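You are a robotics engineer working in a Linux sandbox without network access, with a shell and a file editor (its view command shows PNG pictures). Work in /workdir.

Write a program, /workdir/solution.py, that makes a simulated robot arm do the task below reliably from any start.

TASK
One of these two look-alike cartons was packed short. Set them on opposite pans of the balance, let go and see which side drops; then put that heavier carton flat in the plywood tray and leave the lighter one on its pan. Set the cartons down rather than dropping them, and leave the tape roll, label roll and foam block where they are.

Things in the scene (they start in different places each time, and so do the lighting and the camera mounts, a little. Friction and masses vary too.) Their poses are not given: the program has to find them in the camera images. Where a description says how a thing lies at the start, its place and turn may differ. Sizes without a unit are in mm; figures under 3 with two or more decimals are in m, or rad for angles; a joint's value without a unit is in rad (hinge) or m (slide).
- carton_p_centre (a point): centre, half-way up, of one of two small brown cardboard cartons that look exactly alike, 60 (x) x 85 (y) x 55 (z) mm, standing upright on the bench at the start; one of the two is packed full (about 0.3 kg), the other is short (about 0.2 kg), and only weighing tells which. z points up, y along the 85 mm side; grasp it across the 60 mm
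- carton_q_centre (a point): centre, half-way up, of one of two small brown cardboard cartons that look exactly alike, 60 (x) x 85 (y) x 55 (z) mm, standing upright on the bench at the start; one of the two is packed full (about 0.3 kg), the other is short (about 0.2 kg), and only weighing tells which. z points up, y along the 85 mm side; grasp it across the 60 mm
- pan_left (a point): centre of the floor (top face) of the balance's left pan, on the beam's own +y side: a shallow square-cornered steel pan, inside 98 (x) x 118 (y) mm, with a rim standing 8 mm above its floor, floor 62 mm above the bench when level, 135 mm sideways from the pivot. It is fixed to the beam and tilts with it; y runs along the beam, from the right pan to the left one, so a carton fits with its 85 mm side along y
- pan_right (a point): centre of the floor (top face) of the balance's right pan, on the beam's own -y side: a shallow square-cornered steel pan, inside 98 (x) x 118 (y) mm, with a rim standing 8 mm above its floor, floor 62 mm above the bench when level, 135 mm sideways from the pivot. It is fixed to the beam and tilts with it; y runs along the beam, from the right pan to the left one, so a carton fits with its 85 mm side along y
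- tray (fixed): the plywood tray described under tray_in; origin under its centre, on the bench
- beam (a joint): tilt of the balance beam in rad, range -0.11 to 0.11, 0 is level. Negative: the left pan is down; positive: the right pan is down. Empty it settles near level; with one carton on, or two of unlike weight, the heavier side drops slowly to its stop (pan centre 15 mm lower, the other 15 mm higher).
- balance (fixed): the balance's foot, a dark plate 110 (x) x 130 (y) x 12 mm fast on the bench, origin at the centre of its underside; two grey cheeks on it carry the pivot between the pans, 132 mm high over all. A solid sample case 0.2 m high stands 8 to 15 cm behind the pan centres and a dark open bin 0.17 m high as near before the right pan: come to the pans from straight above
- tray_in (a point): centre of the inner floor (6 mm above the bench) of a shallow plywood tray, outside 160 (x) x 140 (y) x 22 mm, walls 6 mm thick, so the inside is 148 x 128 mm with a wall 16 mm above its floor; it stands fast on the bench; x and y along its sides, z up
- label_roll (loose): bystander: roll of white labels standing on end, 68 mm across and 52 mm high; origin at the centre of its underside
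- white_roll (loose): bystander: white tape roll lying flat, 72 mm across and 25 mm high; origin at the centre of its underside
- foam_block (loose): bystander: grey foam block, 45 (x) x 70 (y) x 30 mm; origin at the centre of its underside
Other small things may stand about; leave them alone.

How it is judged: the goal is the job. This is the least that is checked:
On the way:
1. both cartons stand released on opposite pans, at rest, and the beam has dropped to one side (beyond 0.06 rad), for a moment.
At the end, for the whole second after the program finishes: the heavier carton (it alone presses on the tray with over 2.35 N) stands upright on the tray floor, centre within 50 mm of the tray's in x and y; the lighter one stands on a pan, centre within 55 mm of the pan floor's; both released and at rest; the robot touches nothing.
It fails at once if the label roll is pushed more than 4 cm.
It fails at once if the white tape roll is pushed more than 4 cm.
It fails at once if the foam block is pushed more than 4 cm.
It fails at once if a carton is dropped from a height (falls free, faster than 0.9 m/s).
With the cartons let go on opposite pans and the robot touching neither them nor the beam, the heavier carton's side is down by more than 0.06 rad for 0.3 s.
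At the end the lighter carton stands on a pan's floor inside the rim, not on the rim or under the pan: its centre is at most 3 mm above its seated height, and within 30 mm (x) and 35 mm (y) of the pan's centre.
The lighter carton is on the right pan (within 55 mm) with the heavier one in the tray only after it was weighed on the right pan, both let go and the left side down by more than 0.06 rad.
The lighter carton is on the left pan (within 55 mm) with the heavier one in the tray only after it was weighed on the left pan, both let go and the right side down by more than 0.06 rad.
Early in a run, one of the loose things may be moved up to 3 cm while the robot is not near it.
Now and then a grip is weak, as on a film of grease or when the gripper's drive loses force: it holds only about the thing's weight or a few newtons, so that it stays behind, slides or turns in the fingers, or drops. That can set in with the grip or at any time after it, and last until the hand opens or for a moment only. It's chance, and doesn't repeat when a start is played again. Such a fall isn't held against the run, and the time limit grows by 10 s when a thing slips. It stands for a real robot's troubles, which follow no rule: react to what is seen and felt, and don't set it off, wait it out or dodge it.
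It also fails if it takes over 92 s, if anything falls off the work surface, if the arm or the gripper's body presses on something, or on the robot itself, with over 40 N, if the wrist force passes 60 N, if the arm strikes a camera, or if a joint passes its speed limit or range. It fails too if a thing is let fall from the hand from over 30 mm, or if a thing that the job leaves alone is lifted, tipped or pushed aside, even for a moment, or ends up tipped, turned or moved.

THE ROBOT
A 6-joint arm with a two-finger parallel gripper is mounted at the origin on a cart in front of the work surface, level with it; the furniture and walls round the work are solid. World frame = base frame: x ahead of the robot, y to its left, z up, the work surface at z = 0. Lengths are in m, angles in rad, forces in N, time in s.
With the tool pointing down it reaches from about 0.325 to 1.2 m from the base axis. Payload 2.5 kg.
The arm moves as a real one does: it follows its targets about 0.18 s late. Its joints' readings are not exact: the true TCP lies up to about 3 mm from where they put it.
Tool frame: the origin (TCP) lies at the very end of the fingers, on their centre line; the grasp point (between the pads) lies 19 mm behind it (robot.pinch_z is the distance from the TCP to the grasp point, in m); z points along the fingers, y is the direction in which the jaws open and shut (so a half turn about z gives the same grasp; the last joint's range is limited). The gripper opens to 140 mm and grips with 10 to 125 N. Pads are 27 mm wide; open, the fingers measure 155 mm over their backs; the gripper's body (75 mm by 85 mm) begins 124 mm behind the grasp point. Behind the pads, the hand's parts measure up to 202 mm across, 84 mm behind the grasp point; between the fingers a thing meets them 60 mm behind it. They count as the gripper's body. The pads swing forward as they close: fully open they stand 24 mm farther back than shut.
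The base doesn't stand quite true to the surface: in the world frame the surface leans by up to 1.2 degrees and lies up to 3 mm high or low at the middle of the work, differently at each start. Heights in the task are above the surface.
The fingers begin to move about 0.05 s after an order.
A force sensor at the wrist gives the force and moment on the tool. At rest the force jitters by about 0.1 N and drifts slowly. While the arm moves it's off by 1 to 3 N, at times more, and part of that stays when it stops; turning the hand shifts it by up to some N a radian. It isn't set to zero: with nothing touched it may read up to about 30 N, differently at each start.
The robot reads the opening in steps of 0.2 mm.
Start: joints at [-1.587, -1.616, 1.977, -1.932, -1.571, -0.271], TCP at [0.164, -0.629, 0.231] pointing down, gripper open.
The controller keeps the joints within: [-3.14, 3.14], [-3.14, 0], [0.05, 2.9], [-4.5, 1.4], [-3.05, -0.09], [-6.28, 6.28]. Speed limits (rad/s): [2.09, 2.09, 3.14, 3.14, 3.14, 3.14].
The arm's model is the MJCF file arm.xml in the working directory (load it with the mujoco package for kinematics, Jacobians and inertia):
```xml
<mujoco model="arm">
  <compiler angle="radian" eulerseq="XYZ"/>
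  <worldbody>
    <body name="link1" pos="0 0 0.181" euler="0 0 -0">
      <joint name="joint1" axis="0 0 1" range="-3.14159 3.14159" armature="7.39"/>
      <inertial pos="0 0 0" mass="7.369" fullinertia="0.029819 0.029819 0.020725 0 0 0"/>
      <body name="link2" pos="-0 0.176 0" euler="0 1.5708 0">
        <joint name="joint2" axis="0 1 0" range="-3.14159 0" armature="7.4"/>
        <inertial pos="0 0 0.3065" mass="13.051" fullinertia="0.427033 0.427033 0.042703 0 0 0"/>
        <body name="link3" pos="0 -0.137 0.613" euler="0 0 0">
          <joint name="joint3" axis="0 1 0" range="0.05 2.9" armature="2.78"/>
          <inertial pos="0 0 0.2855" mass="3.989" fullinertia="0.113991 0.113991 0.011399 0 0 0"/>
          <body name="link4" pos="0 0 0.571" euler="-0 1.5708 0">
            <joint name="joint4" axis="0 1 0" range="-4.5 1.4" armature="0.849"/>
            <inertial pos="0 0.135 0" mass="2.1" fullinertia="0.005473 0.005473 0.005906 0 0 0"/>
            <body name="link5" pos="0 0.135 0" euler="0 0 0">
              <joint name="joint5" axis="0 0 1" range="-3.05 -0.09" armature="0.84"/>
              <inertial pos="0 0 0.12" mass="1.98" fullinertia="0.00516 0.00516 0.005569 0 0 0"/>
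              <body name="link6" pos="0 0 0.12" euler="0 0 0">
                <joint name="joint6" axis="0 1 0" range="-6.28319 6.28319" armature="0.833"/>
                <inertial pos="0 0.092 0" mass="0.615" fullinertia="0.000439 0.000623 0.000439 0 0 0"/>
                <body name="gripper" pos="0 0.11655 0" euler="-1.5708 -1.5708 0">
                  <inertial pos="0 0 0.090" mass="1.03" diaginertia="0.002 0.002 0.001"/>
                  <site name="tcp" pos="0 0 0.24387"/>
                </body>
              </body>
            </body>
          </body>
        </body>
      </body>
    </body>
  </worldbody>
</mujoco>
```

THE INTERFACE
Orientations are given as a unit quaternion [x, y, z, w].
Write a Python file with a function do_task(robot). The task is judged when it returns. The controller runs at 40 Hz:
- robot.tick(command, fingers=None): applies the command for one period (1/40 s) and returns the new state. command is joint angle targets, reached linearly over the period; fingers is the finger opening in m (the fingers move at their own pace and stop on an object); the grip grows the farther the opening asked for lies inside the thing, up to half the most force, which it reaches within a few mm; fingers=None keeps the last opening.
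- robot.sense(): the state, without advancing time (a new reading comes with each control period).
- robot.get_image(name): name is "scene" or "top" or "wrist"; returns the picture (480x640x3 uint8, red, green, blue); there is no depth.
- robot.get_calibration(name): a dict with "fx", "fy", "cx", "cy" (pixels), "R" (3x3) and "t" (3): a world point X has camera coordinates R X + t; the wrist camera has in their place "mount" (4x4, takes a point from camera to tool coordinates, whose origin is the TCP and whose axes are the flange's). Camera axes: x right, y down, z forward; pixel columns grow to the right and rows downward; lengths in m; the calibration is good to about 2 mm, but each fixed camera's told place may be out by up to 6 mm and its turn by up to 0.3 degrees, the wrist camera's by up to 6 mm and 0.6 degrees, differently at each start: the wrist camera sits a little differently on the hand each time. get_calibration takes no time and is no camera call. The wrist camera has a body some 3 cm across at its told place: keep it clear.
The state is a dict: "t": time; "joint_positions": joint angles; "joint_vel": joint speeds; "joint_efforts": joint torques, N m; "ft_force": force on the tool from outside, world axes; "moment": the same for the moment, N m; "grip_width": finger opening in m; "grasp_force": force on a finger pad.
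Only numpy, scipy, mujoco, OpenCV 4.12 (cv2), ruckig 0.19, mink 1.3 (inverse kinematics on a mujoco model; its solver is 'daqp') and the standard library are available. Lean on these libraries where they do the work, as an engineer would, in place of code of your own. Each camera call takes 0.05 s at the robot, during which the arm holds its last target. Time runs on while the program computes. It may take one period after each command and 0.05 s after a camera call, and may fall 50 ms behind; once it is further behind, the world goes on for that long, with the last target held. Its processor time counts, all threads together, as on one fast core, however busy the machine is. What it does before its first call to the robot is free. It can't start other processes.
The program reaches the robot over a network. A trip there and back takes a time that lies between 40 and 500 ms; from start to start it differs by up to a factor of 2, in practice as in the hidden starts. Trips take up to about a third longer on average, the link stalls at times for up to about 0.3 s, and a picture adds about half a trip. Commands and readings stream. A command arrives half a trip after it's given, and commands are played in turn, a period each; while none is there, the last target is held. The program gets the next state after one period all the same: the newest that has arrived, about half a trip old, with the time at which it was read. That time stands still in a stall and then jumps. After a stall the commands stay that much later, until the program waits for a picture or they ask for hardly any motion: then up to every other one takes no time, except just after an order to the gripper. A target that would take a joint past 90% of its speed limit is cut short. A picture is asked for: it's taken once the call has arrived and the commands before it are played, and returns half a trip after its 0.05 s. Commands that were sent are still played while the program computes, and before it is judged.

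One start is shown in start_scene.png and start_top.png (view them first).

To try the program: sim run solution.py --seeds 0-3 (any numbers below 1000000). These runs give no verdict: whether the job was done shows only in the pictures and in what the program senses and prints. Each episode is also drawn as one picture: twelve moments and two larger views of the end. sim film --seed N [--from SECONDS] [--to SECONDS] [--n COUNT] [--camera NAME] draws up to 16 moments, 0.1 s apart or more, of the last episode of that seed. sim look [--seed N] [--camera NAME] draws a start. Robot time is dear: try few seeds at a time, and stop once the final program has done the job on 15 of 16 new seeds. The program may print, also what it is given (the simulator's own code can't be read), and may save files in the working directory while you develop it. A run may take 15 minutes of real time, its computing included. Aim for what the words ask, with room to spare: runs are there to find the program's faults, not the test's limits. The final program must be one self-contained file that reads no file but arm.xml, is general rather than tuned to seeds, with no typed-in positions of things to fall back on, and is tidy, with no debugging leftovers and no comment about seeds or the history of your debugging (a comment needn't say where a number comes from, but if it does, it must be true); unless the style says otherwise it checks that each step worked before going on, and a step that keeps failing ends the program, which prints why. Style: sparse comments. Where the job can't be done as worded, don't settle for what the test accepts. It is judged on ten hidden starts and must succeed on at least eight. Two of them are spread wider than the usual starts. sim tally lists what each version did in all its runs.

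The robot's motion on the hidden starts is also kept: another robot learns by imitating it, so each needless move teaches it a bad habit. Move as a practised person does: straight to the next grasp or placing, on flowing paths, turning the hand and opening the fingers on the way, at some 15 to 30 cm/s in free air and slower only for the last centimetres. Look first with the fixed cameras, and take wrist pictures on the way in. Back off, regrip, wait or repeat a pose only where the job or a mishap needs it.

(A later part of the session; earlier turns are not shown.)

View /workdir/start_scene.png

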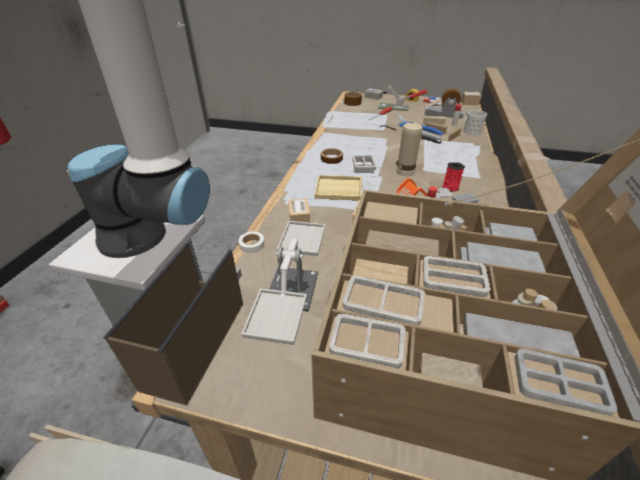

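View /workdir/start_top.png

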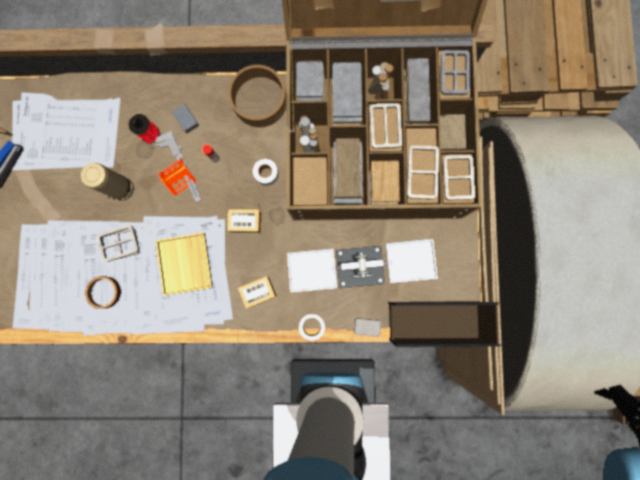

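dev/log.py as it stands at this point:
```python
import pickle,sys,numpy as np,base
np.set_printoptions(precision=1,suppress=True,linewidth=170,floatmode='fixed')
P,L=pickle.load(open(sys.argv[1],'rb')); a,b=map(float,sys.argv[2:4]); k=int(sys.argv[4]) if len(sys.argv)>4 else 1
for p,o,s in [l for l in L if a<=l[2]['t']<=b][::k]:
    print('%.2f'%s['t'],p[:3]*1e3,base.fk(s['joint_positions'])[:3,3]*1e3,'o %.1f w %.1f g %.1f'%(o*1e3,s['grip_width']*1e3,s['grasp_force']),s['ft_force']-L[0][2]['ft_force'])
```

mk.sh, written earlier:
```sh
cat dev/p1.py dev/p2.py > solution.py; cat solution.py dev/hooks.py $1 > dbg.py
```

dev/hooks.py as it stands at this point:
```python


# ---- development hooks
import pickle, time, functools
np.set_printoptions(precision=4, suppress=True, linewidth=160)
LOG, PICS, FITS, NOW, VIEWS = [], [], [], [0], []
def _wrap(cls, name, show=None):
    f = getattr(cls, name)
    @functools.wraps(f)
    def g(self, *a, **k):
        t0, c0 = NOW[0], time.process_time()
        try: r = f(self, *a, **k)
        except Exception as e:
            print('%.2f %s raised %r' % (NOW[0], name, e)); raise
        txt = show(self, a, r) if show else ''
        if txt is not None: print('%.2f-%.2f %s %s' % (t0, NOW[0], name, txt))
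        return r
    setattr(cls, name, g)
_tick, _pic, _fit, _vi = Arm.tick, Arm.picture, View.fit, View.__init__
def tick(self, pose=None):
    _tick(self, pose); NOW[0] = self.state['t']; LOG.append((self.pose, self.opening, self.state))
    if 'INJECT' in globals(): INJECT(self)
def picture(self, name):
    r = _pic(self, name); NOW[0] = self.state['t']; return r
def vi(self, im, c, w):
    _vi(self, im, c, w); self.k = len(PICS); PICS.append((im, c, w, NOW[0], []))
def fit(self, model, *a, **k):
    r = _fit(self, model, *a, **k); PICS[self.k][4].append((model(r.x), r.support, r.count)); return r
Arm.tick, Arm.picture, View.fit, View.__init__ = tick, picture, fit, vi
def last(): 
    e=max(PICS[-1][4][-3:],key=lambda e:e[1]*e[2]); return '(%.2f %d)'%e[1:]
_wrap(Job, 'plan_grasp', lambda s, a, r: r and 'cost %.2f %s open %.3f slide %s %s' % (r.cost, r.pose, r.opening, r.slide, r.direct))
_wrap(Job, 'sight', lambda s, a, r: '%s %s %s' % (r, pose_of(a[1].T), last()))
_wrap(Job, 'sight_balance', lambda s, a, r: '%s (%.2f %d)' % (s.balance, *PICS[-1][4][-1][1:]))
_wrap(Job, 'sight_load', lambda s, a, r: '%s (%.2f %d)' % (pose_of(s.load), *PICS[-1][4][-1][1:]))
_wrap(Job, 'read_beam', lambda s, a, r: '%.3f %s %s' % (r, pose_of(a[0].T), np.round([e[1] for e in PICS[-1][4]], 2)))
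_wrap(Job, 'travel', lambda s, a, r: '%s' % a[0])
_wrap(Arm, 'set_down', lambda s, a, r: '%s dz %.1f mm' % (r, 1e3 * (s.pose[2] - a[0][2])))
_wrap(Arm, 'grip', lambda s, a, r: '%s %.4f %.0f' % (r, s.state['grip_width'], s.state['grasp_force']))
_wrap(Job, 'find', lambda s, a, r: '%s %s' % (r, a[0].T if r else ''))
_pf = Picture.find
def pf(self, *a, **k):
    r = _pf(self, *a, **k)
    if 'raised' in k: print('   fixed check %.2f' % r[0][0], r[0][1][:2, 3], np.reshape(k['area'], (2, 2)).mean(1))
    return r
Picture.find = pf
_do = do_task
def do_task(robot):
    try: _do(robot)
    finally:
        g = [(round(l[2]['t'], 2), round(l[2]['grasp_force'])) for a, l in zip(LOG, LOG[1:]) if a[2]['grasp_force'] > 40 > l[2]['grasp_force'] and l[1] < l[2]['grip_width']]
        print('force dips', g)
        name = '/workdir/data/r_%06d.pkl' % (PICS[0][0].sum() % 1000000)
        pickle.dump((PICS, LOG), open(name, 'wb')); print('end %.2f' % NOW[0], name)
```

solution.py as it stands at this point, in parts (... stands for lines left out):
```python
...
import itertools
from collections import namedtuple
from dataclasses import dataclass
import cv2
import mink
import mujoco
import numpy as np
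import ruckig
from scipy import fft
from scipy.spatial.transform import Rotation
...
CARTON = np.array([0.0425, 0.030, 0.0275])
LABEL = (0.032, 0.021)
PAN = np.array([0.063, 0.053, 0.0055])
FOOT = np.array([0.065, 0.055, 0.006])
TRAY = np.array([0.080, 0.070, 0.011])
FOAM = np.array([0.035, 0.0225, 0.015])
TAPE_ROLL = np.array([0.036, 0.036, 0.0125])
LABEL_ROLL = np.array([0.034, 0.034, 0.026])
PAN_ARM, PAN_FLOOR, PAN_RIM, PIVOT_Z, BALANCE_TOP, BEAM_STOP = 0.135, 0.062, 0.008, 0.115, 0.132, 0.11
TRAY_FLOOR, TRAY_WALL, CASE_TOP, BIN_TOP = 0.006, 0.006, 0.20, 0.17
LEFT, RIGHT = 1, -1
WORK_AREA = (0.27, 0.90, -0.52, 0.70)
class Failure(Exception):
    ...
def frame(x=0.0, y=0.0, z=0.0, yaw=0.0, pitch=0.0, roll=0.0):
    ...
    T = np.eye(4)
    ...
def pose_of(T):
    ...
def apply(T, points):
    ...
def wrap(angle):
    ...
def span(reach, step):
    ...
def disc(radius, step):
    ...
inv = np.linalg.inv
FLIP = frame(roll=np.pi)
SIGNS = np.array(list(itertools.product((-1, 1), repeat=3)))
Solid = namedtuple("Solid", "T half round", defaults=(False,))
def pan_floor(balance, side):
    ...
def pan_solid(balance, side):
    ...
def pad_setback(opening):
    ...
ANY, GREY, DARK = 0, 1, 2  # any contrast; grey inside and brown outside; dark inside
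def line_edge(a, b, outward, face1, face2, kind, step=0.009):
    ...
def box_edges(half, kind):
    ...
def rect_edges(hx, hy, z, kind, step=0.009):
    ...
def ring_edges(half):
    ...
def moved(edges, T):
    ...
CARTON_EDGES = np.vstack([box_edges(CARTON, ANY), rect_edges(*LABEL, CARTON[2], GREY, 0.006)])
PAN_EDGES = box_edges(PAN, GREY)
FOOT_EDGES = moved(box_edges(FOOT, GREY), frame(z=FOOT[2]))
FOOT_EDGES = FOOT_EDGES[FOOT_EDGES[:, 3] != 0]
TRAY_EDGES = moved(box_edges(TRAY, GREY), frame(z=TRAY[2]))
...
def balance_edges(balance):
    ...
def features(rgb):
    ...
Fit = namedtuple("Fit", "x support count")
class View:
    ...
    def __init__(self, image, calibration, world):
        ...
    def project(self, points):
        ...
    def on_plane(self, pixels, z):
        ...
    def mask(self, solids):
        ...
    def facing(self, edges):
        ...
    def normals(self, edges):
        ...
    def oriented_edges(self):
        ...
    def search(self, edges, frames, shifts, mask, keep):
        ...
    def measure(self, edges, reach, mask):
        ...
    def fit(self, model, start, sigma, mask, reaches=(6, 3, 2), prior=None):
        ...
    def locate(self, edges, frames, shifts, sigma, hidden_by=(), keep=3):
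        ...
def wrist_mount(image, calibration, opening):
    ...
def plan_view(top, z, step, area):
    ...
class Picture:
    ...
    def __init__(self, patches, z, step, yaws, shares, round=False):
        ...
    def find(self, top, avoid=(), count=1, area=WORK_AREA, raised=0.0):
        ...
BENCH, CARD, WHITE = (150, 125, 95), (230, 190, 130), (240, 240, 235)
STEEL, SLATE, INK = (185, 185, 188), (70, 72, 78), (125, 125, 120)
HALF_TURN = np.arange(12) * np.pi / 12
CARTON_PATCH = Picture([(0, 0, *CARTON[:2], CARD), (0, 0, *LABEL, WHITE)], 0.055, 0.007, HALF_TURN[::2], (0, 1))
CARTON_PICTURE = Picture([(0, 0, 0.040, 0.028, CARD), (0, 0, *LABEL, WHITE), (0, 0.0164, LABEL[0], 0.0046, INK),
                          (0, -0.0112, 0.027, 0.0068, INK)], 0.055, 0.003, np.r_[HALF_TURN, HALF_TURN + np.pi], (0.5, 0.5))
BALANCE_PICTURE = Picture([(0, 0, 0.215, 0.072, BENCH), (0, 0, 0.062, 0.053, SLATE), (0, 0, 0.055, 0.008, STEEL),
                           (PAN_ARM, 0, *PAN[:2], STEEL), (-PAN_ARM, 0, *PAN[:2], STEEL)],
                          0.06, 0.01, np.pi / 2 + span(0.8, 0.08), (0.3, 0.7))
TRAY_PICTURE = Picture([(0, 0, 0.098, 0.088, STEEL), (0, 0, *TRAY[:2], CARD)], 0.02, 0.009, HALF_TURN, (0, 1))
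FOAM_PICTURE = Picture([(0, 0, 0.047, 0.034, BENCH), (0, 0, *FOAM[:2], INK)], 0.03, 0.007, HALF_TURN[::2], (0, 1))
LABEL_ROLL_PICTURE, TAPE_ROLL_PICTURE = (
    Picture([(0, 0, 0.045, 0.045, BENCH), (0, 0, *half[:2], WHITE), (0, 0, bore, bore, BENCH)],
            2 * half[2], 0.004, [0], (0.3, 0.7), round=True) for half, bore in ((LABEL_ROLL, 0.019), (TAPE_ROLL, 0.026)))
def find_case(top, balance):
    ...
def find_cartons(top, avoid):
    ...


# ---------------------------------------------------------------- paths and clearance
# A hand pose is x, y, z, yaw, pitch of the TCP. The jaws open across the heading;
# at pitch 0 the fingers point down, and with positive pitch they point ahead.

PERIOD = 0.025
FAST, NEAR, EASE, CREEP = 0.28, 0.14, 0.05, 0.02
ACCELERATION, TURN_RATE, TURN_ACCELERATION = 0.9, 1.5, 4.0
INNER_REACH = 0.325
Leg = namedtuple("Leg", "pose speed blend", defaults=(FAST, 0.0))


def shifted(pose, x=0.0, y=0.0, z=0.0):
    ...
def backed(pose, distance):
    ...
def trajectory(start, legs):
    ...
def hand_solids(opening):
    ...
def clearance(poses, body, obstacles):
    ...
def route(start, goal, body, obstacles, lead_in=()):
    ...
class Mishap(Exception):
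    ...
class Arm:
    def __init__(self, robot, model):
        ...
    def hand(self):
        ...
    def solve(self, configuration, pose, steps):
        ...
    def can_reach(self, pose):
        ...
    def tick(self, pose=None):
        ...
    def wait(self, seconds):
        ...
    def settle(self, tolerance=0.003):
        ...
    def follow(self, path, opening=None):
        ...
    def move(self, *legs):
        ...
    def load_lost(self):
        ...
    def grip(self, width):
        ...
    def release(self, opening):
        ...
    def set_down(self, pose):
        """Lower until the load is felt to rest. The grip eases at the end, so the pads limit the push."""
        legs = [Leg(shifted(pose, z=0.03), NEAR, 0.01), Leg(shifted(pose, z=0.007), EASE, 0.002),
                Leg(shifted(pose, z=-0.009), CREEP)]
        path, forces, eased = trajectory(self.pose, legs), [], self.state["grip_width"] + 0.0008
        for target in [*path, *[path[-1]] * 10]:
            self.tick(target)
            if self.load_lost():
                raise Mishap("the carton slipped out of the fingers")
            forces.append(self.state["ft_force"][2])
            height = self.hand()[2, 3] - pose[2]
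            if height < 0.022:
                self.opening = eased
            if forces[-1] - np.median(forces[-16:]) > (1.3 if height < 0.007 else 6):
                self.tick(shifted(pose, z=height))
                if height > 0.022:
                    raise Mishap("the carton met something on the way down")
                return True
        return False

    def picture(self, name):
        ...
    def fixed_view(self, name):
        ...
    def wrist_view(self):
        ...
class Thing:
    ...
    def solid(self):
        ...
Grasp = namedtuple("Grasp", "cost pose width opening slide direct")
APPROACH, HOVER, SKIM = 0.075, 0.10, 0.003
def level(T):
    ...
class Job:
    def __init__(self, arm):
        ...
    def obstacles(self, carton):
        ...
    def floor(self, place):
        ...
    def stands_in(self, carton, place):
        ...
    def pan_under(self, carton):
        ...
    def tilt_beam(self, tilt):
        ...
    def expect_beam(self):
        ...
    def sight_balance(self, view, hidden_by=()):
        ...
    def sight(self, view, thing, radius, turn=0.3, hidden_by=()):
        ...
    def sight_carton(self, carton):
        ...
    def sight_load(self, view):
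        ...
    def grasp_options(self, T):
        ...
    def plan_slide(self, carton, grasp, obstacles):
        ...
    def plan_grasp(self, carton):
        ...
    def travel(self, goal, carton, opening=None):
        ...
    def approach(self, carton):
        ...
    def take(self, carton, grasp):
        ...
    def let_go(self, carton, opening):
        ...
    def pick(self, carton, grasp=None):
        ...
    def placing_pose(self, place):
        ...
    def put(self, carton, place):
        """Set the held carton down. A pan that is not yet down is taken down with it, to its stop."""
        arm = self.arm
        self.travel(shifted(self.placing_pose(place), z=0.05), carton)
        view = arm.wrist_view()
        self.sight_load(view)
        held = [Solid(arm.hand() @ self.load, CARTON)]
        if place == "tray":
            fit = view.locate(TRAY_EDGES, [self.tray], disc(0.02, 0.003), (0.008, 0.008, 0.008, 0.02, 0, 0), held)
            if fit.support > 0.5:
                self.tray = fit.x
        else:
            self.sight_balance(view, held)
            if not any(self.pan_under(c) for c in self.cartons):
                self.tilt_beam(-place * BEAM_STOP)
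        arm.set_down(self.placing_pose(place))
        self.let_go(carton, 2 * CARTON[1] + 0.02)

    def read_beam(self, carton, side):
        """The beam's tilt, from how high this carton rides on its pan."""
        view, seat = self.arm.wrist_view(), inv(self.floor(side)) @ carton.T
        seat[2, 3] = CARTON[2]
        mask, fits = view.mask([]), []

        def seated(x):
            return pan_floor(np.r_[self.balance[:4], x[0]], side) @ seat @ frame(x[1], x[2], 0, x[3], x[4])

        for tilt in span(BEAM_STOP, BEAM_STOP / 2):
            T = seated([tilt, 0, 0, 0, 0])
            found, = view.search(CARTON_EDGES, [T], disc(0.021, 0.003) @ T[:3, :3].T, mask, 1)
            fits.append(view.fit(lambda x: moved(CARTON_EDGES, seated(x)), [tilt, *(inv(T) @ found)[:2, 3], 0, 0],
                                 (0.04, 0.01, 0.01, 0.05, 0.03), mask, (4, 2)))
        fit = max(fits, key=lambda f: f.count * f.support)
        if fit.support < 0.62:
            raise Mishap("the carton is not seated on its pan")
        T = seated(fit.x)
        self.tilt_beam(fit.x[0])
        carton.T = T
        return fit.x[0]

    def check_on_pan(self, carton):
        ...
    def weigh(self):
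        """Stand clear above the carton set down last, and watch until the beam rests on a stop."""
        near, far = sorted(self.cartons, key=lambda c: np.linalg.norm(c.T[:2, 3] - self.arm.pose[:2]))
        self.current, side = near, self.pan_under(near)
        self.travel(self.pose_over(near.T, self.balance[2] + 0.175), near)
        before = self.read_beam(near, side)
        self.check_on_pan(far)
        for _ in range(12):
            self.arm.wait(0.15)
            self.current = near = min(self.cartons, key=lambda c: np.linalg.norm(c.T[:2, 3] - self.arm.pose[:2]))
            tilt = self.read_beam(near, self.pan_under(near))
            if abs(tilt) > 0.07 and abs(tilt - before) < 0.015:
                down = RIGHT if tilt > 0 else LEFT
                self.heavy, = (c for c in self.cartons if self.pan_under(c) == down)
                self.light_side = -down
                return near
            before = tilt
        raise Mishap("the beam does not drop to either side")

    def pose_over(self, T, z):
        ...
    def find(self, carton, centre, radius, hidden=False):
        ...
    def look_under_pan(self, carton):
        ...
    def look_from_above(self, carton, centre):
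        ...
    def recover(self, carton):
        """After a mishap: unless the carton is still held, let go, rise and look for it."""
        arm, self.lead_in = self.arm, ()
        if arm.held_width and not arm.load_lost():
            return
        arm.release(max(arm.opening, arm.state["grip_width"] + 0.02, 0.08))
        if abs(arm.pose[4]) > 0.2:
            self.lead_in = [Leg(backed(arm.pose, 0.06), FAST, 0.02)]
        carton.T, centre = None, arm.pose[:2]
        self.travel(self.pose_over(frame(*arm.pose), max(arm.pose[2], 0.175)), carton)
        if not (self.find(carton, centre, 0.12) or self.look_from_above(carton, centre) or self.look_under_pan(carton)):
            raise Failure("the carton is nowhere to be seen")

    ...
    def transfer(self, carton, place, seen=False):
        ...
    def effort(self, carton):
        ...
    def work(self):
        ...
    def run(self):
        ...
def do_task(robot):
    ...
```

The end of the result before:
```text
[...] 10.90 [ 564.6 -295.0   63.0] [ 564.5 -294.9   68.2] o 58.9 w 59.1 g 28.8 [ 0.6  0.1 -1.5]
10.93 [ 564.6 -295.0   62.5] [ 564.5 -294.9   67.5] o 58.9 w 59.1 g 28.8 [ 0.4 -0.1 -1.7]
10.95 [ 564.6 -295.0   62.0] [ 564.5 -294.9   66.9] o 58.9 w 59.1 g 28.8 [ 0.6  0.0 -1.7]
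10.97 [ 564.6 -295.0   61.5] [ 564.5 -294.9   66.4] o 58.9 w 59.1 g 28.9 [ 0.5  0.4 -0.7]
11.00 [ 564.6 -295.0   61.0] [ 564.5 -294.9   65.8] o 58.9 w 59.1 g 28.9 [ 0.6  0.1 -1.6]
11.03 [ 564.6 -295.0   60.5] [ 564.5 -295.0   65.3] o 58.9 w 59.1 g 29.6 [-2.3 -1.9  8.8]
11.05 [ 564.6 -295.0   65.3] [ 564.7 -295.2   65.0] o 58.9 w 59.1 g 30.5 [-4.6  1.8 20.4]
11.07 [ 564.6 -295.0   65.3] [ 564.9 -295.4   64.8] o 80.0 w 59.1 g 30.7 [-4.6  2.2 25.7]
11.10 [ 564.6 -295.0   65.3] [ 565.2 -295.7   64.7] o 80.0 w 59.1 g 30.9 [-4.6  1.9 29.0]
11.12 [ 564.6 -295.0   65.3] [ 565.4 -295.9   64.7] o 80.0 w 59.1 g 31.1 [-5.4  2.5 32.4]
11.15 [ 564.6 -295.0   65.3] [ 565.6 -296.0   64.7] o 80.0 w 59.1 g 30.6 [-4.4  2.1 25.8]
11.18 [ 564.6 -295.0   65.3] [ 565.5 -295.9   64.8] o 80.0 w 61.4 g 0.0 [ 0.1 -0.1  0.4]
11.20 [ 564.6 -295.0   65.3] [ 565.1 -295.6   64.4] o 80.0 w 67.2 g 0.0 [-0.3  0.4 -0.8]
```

```bash
cd /workdir; python - <<'E'
s=open('dev/p2.py').read()
s=s.replace('''self.state["grip_width"] + 0.0008''','''self.state["grip_width"] + 0.0018''')
s=s.replace('''"""Lower until the load is felt to rest. The grip eases at the end, so the pads limit the push."""''','''"""Lower until the load is felt to rest; returns how far above `pose` that was, 0 if it was not felt.

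        The grip eases to about 10 N at the end, so that the pads limit the push on a hard floor.
        """''')
s=s.replace('''            if height < 0.022:
                self.opening = eased''','''            if height < 0.024:
                self.opening = eased''')
s=s.replace('''                self.tick(shifted(pose, z=height))
                if height > 0.022:
                    raise Mishap("the carton met something on the way down")
                return True
        return False''','''                self.tick(shifted(pose, z=height + 0.001))
                if height > 0.024:
                    raise Mishap("the carton met something on the way down")
                return height
        return 0.0''')
s=s.replace("0.28, 0.14, 0.05, 0.02","0.28, 0.14, 0.05, 0.016")
s=s.replace('''        arm.set_down(self.placing_pose(place))
''','''        surprise = arm.set_down(self.placing_pose(place))
        if abs(surprise) < 0.01 and place == "tray":
            self.tray[2, 3] += surprise
        elif abs(surprise) < 0.01:
            self.balance[2] += surprise
''')
s=s.replace("frame(x[1], x[2], 0, x[3], x[4])","frame(*x[1:])").replace("[tilt, *(inv(T) @ found)[:2, 3], 0, 0],","[tilt, *(inv(T) @ found)[:2, 3], 0, 0, 0],").replace("(0.04, 0.01, 0.01, 0.05, 0.03), mask","(0.04, 0.01, 0.01, 0.003, 0.05, 0.015), mask")
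s=s.replace('''        seat[2, 3] = CARTON[2]
''','''        seat = frame(*seat[:2, 3], CARTON[2], pose_of(seat)[3])
''')
s=s.replace('from how high this carton rides on its pan','from the height and slope of this carton on its pan')
s=s.replace("abs(tilt) > 0.07 and","abs(tilt) > 0.065 and")
s=s.replace('''arm.release(max(arm.opening, arm.state["grip_width"] + 0.02, 0.08))''','''arm.release(float(np.clip(arm.state["grip_width"] + 0.02 * (arm.state["grasp_force"] > 1), 0.08, 0.14)))''')
open('dev/p2.py','w').write(s)
h=open('dev/hooks.py').read()
h=h.replace("'%s dz %.1f mm' % (r, 1e3 * (s.pose[2] - a[0][2]))","'dz %.1f mm grip %.0f' % (1e3*r, s.state['grasp_force'])").replace("if a[2]['grasp_force'] > 40 > l[2]['grasp_force'] and l[1] < l[2]['grip_width']","if a[2]['grasp_force'] > 50 > l[2]['grasp_force'] and l[1] < l[2]['grip_width']-.004")
h=h.replace("_wrap(Job, 'plan_grasp', lambda s, a, r: r and 'cost","_wrap(Job, 'plan_grasp', lambda s, a, r: 'NONE' if not r else None if r.cost<.4 and not r.slide.any() else 'cost")
open('dev/hooks.py','w').write(h)
E
sh dev/mk.sh; sim run dbg.py --seeds 0,3,8
```

```text
seed 0: ran (30.63 s, 0.25 s of it while the program computed)
  peaks (forces smoothed over 0.04 s; joint_speed as a share of its limit): {'wrist_N': 19.65, 'joint_speed': 0.48}
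  printed:
    0.23-4.48 travel [ 0.594   0.158   0.1188 -1.5708  0.    ]
    4.82-4.82 sight True [ 0.5905  0.1569  0.0305 -1.6323 -0.0005] (0.88 76)
    4.82-4.82 sight True [ 0.49    0.2052  0.0293 -2.2778 -0.0002] (0.92 40)
    6.08-6.42 grip True 0.0587 46
    6.42-9.35 travel [ 0.5647 -0.2973  0.1308 -1.5102  0.    ]
    9.68-9.68 sight_load [ 0.0004 -0.0004  0.0097  0.0009 -0.0138] (0.90 71)
    9.68-9.68 sight_balance [ 0.5563 -0.1652 -0.0028  1.6321  0.0003] (0.94 42)
    9.68-11.12 set_down dz 2.5 mm grip 4
    11.32-14.07 travel [ 0.49    0.2052  0.1207 -2.2778 -0.0002]
    14.41-14.41 sight True [ 0.4914  0.2047  0.0307 -2.2916 -0.0008] (0.88 76)
    15.61-15.96 grip True 0.0587 46
    15.96-17.68 travel [ 0.5478 -0.0275  0.1455 -1.5095 -0.11  ]
    18.09-18.09 sight_load [ 0.0008 -0.0005  0.0091 -0.002  -0.0117] (0.85 67)
    18.09-18.09 sight_balance [ 0.5559 -0.1659  0.0012  1.6356  0.1101] (0.68 33)
    18.09-19.47 set_down dz 0.9 mm grip 3
    19.64-20.47 travel [ 0.547  -0.0292  0.177  -1.504   0.    ]
    20.47-20.73 read_beam -0.105 [ 0.5482 -0.035   0.0771 -1.5031  0.1029] [0.88 0.87 0.61 0.48 0.47]
       fixed check 0.80 [ 0.5607 -0.2972] [ 0.5647 -0.3022]
    21.00-21.12 read_beam -0.102 [ 0.5481 -0.0346  0.0774 -1.5004  0.0992] [0.88 0.87 0.64 0.36 0.4 ]
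    22.46-22.81 grip True 0.0587 45
    22.81-25.76 travel [ 0.5188  0.4399  0.0748 -1.5641 -0.    ]
    26.09-26.09 sight_load [ 0.     -0.0003  0.0076 -0.0004  0.0016] (0.88 68)
    26.09-27.49 set_down dz 2.5 mm grip 8
    27.87-28.42 travel [ 0.5156  0.4373  0.1131 -1.5546  0.    ]
    29.18-29.18 sight True [ 0.5163  0.4372  0.0429 -1.5563 -0.0096] (0.91 78)
       fixed check 0.80 [ 0.5603 -0.2944] [ 0.5643 -0.2964]
    Done: the heavier carton is in the tray, the lighter on the right pan
    force dips []
    end 29.31 /workdir/data/r_829530.pkl
seed 3: ran (34.94 s, 0.19 s of it while the program computed)
  peaks (forces smoothed over 0.04 s; joint_speed as a share of its limit): {'wrist_N': 23.48, 'joint_speed': 0.35}
  printed:
    0.22-4.22 travel [ 0.521   0.193   0.1188 -1.5708  0.    ]
    4.56-4.56 sight True [ 0.5025  0.1991  0.0244 -1.5707 -0.0002] (0.83 72)
    4.56-4.56 sight True [ 0.6384  0.187   0.0299 -1.1534 -0.    ] (0.76 55)
    5.90-6.25 grip True 0.0587 44
    6.25-9.47 travel [ 0.5328 -0.333   0.1308 -1.5482 -0.    ]
    9.86-9.86 sight_load [ 0.0003 -0.0002  0.0085 -0.004  -0.0099] (0.88 69)
    9.86-9.86 sight_balance [ 0.532  -0.1943 -0.0013  1.5875  0.0004] (0.98 38)
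    9.86-11.66 set_down dz -3.4 mm grip 14
    11.86-14.88 travel [ 0.6384  0.187   0.1212 -1.1534 -0.    ]
    15.25-15.25 sight True [ 0.639   0.1879  0.0277 -1.1479 -0.    ] (0.89 77)
    16.48-16.82 grip True 0.0587 44
    16.82-19.55 travel [ 0.5297 -0.0564  0.1411 -1.5541 -0.11  ]
    19.88-19.88 sight_load [ 0.0002 -0.0001  0.0073  0.0033  0.003 ] (0.83 65)
    19.88-19.88 sight_balance [ 0.532  -0.192  -0.0059  1.5947  0.1098] (0.72 36)
    19.88-21.26 set_down dz 1.5 mm grip 16
    21.46-22.31 travel [ 0.5287 -0.055   0.1706 -1.5503  0.    ]
    22.31-22.54 read_beam 0.119 [ 0.5287 -0.0554  0.1017 -1.5476 -0.1185] [0.43 0.44 0.85 0.93 0.95]
       fixed check 0.85 [ 0.5362 -0.3293] [ 0.5342 -0.3253]
    22.82-22.94 read_beam 0.116 [ 0.5287 -0.0554  0.1013 -1.5485 -0.1157] [0.44 0.46 0.87 0.9  0.94]
    22.94-24.44 travel [ 0.5343 -0.336   0.161  -1.554  -0.1163]
    24.77-24.77 sight True [ 0.5353 -0.3267  0.0698 -1.5566 -0.1148] (0.94 81)
    25.99-26.34 grip True 0.0587 44
    26.34-30.54 travel [ 0.4824  0.4289  0.0748 -1.497   0.    ]
    30.91-30.91 sight_load [ 0.0007  0.0002  0.0063 -0.0025  0.0315] (0.89 68)
    30.91-32.21 set_down dz 3.1 mm grip 8
    32.41-33.16 travel [ 0.4854  0.4381  0.1039 -1.5     0.    ]
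    33.49-33.49 sight True [ 0.485   0.4381  0.0337 -1.5028 -0.0005] (0.90 78)
       fixed check 0.76 [ 0.5279 -0.059 ] [ 0.5289 -0.061 ]
    Done: the heavier carton is in the tray, the lighter on the left pan
    force dips []
    end 33.62 /workdir/data/r_992117.pkl
seed 8: ran (36.04 s, 0.39 s of it while the program computed)
  peaks (forces smoothed over 0.04 s; joint_speed as a share of its limit): {'wrist_N': 12.8, 'joint_speed': 0.57}
  printed:
    0.21-0.21 plan_grasp cost 0.96 [ 0.5666  0.1331  0.0188 -2.8798  0.    ] open 0.084 slide [0.    0.016 0.   ] True
    0.21-4.47 travel [ 0.609   0.227   0.1188 -0.5236  0.    ]
    5.02-5.02 sight True [ 0.6137  0.2278  0.0269 -0.5803 -0.0005] (0.92 79)
    5.02-5.02 sight True [ 0.5713  0.135   0.0261 -2.9883  0.0006] (0.88 89)
    6.30-6.62 grip True 0.0587 41
    6.62-9.78 travel [ 0.5187 -0.2403  0.1308 -1.5159  0.    ]
    10.10-10.10 sight_load [-0.0002  0.0001  0.008  -0.0019 -0.0103] (0.90 70)
    10.10-10.10 sight_balance [ 0.5131 -0.1058 -0.0015  1.6267  0.0002] (0.87 35)
    10.10-11.52 set_down dz 2.1 mm grip 3
    11.70-11.70 plan_grasp cost 0.79 [ 0.5831  0.1368  0.0174 -2.9883  0.0006] open 0.084 slide [0.    0.008 0.   ] True
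    11.70-13.85 travel [ 0.5832  0.1368  0.1174 -2.9883  0.0006]
    14.17-14.17 sight_balance [ 0.5137 -0.1042  0.      1.6215  0.1101] (0.66 48)
    14.17-14.17 sight True [ 0.5722  0.136   0.0271 -3.0002  0.0002] (0.94 81)
    14.17-14.17 plan_grasp cost 0.64 [ 0.5841  0.1377  0.0184 -3.0002  0.0002] open 0.084 slide [0.    0.008 0.   ] True
    15.47-15.82 grip True 0.0587 45
    16.82 travel raised Mishap('the carton slipped out of the fingers')
    Mishap: the carton slipped out of the fingers
    17.07-17.60 travel [ 0.5841  0.1457  0.175  -3.0002  0.    ]
    17.60-17.92 find True [[-0.9908  0.1309 -0.035   0.5721]
     [-0.1317 -0.9911  0.0189  0.1435]
     [-0.0323  0.0233  0.9992  0.0276]
     [ 0.      0.      0.      1.    ]]
    17.92-17.92 plan_grasp cost 0.48 [ 0.5842  0.1451  0.0193 -3.0095 -0.0323] open 0.084 slide [0. 0. 0.] True
    17.92-18.81 travel [ 0.581   0.1447  0.1192 -3.0095 -0.0323]
    19.10-19.10 sight_balance [ 0.5138 -0.1052 -0.0007  1.62    0.1106] (0.68 48)
    19.10-19.10 sight True [ 0.5719  0.1432  0.0271 -2.9999 -0.0317] (0.88 76)
    19.10-19.10 plan_grasp cost 0.48 [ 0.5841  0.1449  0.0188 -2.9999 -0.0317] open 0.084 slide [0. 0. 0.] True
    20.32-20.65 grip True 0.0587 40
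    20.65-23.82 travel [ 0.5062  0.0444  0.1465 -1.5215 -0.11  ]
    24.14-24.14 sight_load [0.0131 0.0005 0.0084 0.0006 0.0236] (0.88 68)
    24.14-24.14 sight_balance [ 0.5146 -0.1056 -0.      1.6225  0.1102] (0.72 37)
    24.14-25.59 set_down dz -0.4 mm grip 8
    25.77-26.64 travel [ 0.5073  0.0312  0.1746 -1.5201  0.    ]
    26.64-27.04 read_beam -0.107 [ 0.5069  0.0249  0.0748 -1.5182  0.1068] [0.92 0.92 0.9  0.41 0.39]
       fixed check 0.75 [ 0.5257 -0.2432] [ 0.5207 -0.2422]
    27.30-27.42 read_beam -0.106 [ 0.5068  0.0259  0.0744 -1.518   0.1035] [0.91 0.91 0.62 0.42 0.37]
    28.69-29.04 grip True 0.0587 45
    29.04-31.67 travel [ 0.5136  0.4153  0.0748 -1.5347  0.    ]
    32.02-32.02 sight_load [0.0004 0.0002 0.0085 0.0015 0.0035] (0.89 69)
    32.02-33.38 set_down dz 2.0 mm grip 3
    33.55-34.33 travel [ 0.5158  0.4156  0.1045 -1.5297  0.    ]
    34.61-34.61 sight True [ 0.5154  0.4157  0.0349 -1.5275 -0.0006] (0.91 78)
       fixed check 0.79 [ 0.5254 -0.241 ] [ 0.5204 -0.237 ]
    Done: the heavier carton is in the tray, the lighter on the right pan
    force dips [(16.02, 46)]
    end 34.73 /workdir/data/r_426166.pkl
seed 0 drawn, picture: /workdir/pics/film_13_0.png
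seed 3 drawn, picture: /workdir/pics/film_13_3.png
seed 8 drawn, picture: /workdir/pics/film_13_8.png
3 run
```

```bash
cd /workdir; python dev/log.py data/r_426166.pkl 15.8 17.0 2; echo; python dev/log.py data/r_426166.pkl 32.7 33.5 2; echo;  python dev/log.py data/r_992117.pkl 31.7 32.35 2
```

View /workdir/pics/film_13_8.png

```text
15.80 [584.1 137.7  19.1] [584.2 137.6  19.4] o 53.2 w 59.1 g 26.7 [-3.0  3.0  9.5]
15.85 [584.1 137.7  19.1] [584.5 137.6  19.6] o 48.0 w 58.1 g 61.8 [-1.5  2.7  8.8]
15.90 [584.1 137.7  19.6] [584.6 137.6  19.6] o 48.0 w 58.1 g 61.8 [-3.1  3.0 10.8]
15.94 [584.1 138.1  20.5] [584.6 137.6  19.6] o 48.0 w 58.1 g 61.9 [-2.9  3.0 10.6]
16.00 [584.1 139.6  21.3] [584.5 137.6  19.6] o 48.0 w 58.1 g 63.3 [1.0 2.9 3.0]
16.05 [584.1 141.8  21.4] [584.3 137.7  19.6] o 48.0 w 59.3 g 21.6 [-0.1  3.1 -2.2]
16.10 [584.1 144.0  21.9] [584.0 138.0  19.8] o 48.0 w 59.5 g 13.8 [-0.4  2.5 -1.6]
16.15 [584.1 145.3  23.5] [584.0 138.7  20.2] o 48.0 w 59.5 g 12.9 [-0.2  2.2 -1.4]
16.20 [584.1 145.7  27.0] [584.0 139.9  20.6] o 48.0 w 59.5 g 12.7 [-0.2  2.4 -1.5]
16.25 [584.1 145.7  32.8] [583.9 141.3  21.2] o 48.0 w 59.5 g 12.5 [-0.3  2.5 -1.2]
16.30 [584.1 145.7  40.8] [583.9 142.6  22.3] o 48.0 w 59.5 g 12.2 [-0.6  2.8 -1.8]
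16.35 [584.1 145.7  51.1] [583.8 143.6  24.3] o 48.0 w 59.5 g 11.6 [-0.0  3.2 -2.1]
16.40 [584.1 145.7  63.4] [583.7 144.3  27.8] o 48.0 w 59.5 g 10.7 [-0.2  2.7 -2.2]
16.45 [584.1 145.7  76.9] [583.7 144.8  32.9] o 48.0 w 59.5 g 9.5 [-0.2  3.0 -2.5]
16.50 [584.1 145.7  90.9] [583.8 145.1  39.8] o 48.0 w 59.5 g 8.2 [-0.5  3.2 -2.5]
16.55 [584.1 145.7 104.9] [583.9 145.3  48.6] o 48.0 w 59.3 g 10.7 [-0.2  2.7 -2.4]
16.59 [584.1 145.7 118.9] [584.1 145.4  57.2] o 48.0 w 52.5 g 0.0 [-0.3  2.7 -0.7]
16.65 [584.1 145.7 130.8] [584.4 145.5  70.6] o 48.0 w 48.0 g 0.0 [-0.3  3.2 -1.7]
16.70 [584.1 145.7 139.9] [584.7 145.6  83.1] o 48.0 w 48.0 g 0.0 [-0.4  4.0 -0.3]
16.74 [584.1 145.7 146.2] [584.8 145.6  93.7] o 48.0 w 48.0 g 0.0 [0.1 3.8 0.0]
16.80 [584.1 145.7 149.7] [585.1 145.6 108.2] o 48.0 w 48.0 g 0.0 [-0.3  3.6  1.3]
16.85 [584.1 145.7 150.4] [585.1 145.6 119.4] o 80.0 w 48.0 g 0.0 [-0.3  3.3  0.7]
16.90 [584.1 145.7 150.4] [585.1 145.6 128.8] o 80.0 w 48.0 g 0.0 [-0.1  3.6  1.3]
16.95 [584.1 145.7 150.4] [585.1 145.6 136.0] o 80.0 w 50.3 g 0.0 [-0.0  3.8  1.5]
17.00 [584.1 145.7 150.4] [584.9 145.7 141.1] o 80.0 w 62.0 g 0.0 [-0.3  3.1  1.5]

32.70 [515.6 416.1  36.2] [515.2 415.9  47.7] o 48.0 w 58.1 g 62.9 [ 0.0  0.3 -2.5]
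32.75 [515.6 416.1  33.7] [515.2 415.9  44.9] o 59.9 w 58.1 g 62.9 [-0.1 -0.2 -2.9]
32.80 [515.6 416.1  31.5] [515.3 416.0  42.2] o 59.9 w 58.1 g 62.9 [ 0.4 -0.1 -2.9]
32.85 [515.6 416.1  29.9] [515.3 416.0  39.6] o 59.9 w 59.7 g 7.9 [-0.1  0.2 -3.6]
32.90 [515.6 416.1  28.8] [515.3 416.0  37.1] o 59.9 w 59.9 g 2.7 [-0.2 -0.0 -3.2]
32.95 [515.6 416.1  28.0] [515.3 416.0  34.8] o 59.9 w 59.9 g 2.6 [-0.3  0.1 -3.4]
32.99 [515.6 416.1  27.2] [515.3 416.0  33.1] o 59.9 w 59.9 g 2.6 [-0.5  0.5 -3.2]
33.05 [515.6 416.1  26.4] [515.3 415.9  31.2] o 59.9 w 59.9 g 2.6 [ 0.0  0.7 -3.1]
33.10 [515.6 416.1  25.6] [515.3 416.0  29.8] o 59.9 w 59.9 g 2.6 [-0.1  0.9 -3.2]
33.15 [515.6 416.1  24.8] [515.3 416.0  28.7] o 59.9 w 59.9 g 2.6 [ 0.1  0.8 -3.0]
33.20 [515.6 416.1  24.0] [515.3 416.0  27.6] o 59.9 w 59.9 g 2.6 [ 0.0  0.8 -2.8]
33.25 [515.6 416.1  23.2] [515.3 416.0  26.7] o 59.9 w 59.9 g 2.6 [-0.0  0.3 -3.2]
33.30 [515.6 416.1  22.4] [515.3 416.0  25.8] o 59.9 w 59.9 g 2.6 [-0.2  0.6 -3.2]
33.35 [515.6 416.1  21.6] [515.3 416.0  25.0] o 59.9 w 59.9 g 3.3 [-0.3 -0.6  3.9]
33.40 [515.6 416.1  26.0] [515.5 416.1  24.4] o 80.0 w 59.9 g 3.2 [-3.6 -0.0  5.8]
33.45 [515.6 416.1  26.0] [515.5 416.1  23.9] o 80.0 w 59.9 g 3.2 [-2.8  0.2  5.1]
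33.50 [515.6 416.1  26.0] [515.5 416.1  24.1] o 80.0 w 65.9 g 0.0 [-0.5  0.3 -0.2]

31.71 [485.2 438.9  31.1] [484.9 438.5  42.4] o 59.7 w 57.9 g 63.2 [ 0.1 -0.4 -3.2]
31.76 [485.2 438.9  29.8] [484.9 438.6  39.8] o 59.7 w 59.1 g 24.2 [ 0.2 -1.1 -3.2]
31.81 [485.2 438.9  29.0] [484.9 438.7  37.3] o 59.7 w 59.7 g 7.8 [ 0.1 -0.4 -3.3]
31.86 [485.2 438.9  28.2] [484.9 438.7  35.0] o 59.7 w 59.7 g 7.4 [ 0.2 -0.3 -3.9]
31.91 [485.2 438.9  27.4] [484.9 438.7  33.1] o 59.7 w 59.7 g 7.4 [ 0.4  0.0 -4.2]
31.96 [485.2 438.9  26.6] [484.9 438.7  31.5] o 59.7 w 59.7 g 7.4 [ 0.5 -0.3 -3.8]
32.01 [485.2 438.9  25.8] [484.9 438.7  30.2] o 59.7 w 59.7 g 7.4 [ 0.3  0.1 -3.5]
32.06 [485.2 438.9  25.0] [484.9 438.8  29.0] o 59.7 w 59.7 g 7.4 [ 0.3  0.1 -3.5]
32.11 [485.2 438.9  24.2] [484.9 438.8  28.0] o 59.7 w 59.7 g 7.4 [ 0.4 -0.3 -3.2]
32.16 [485.2 438.9  23.4] [484.9 438.8  27.1] o 59.7 w 59.7 g 7.4 [ 0.2 -0.2 -3.3]
32.21 [485.2 438.9  27.7] [485.0 438.7  26.3] o 59.7 w 59.7 g 8.3 [-4.0 -4.6  8.7]
32.26 [485.2 438.9  27.7] [485.1 438.9  25.8] o 80.0 w 59.7 g 12.1 [-9.5 -4.7 17.2]
32.31 [485.2 438.9  27.7] [485.1 439.0  25.6] o 80.0 w 59.7 g 13.3 [-9.6 -5.1 15.9]
```

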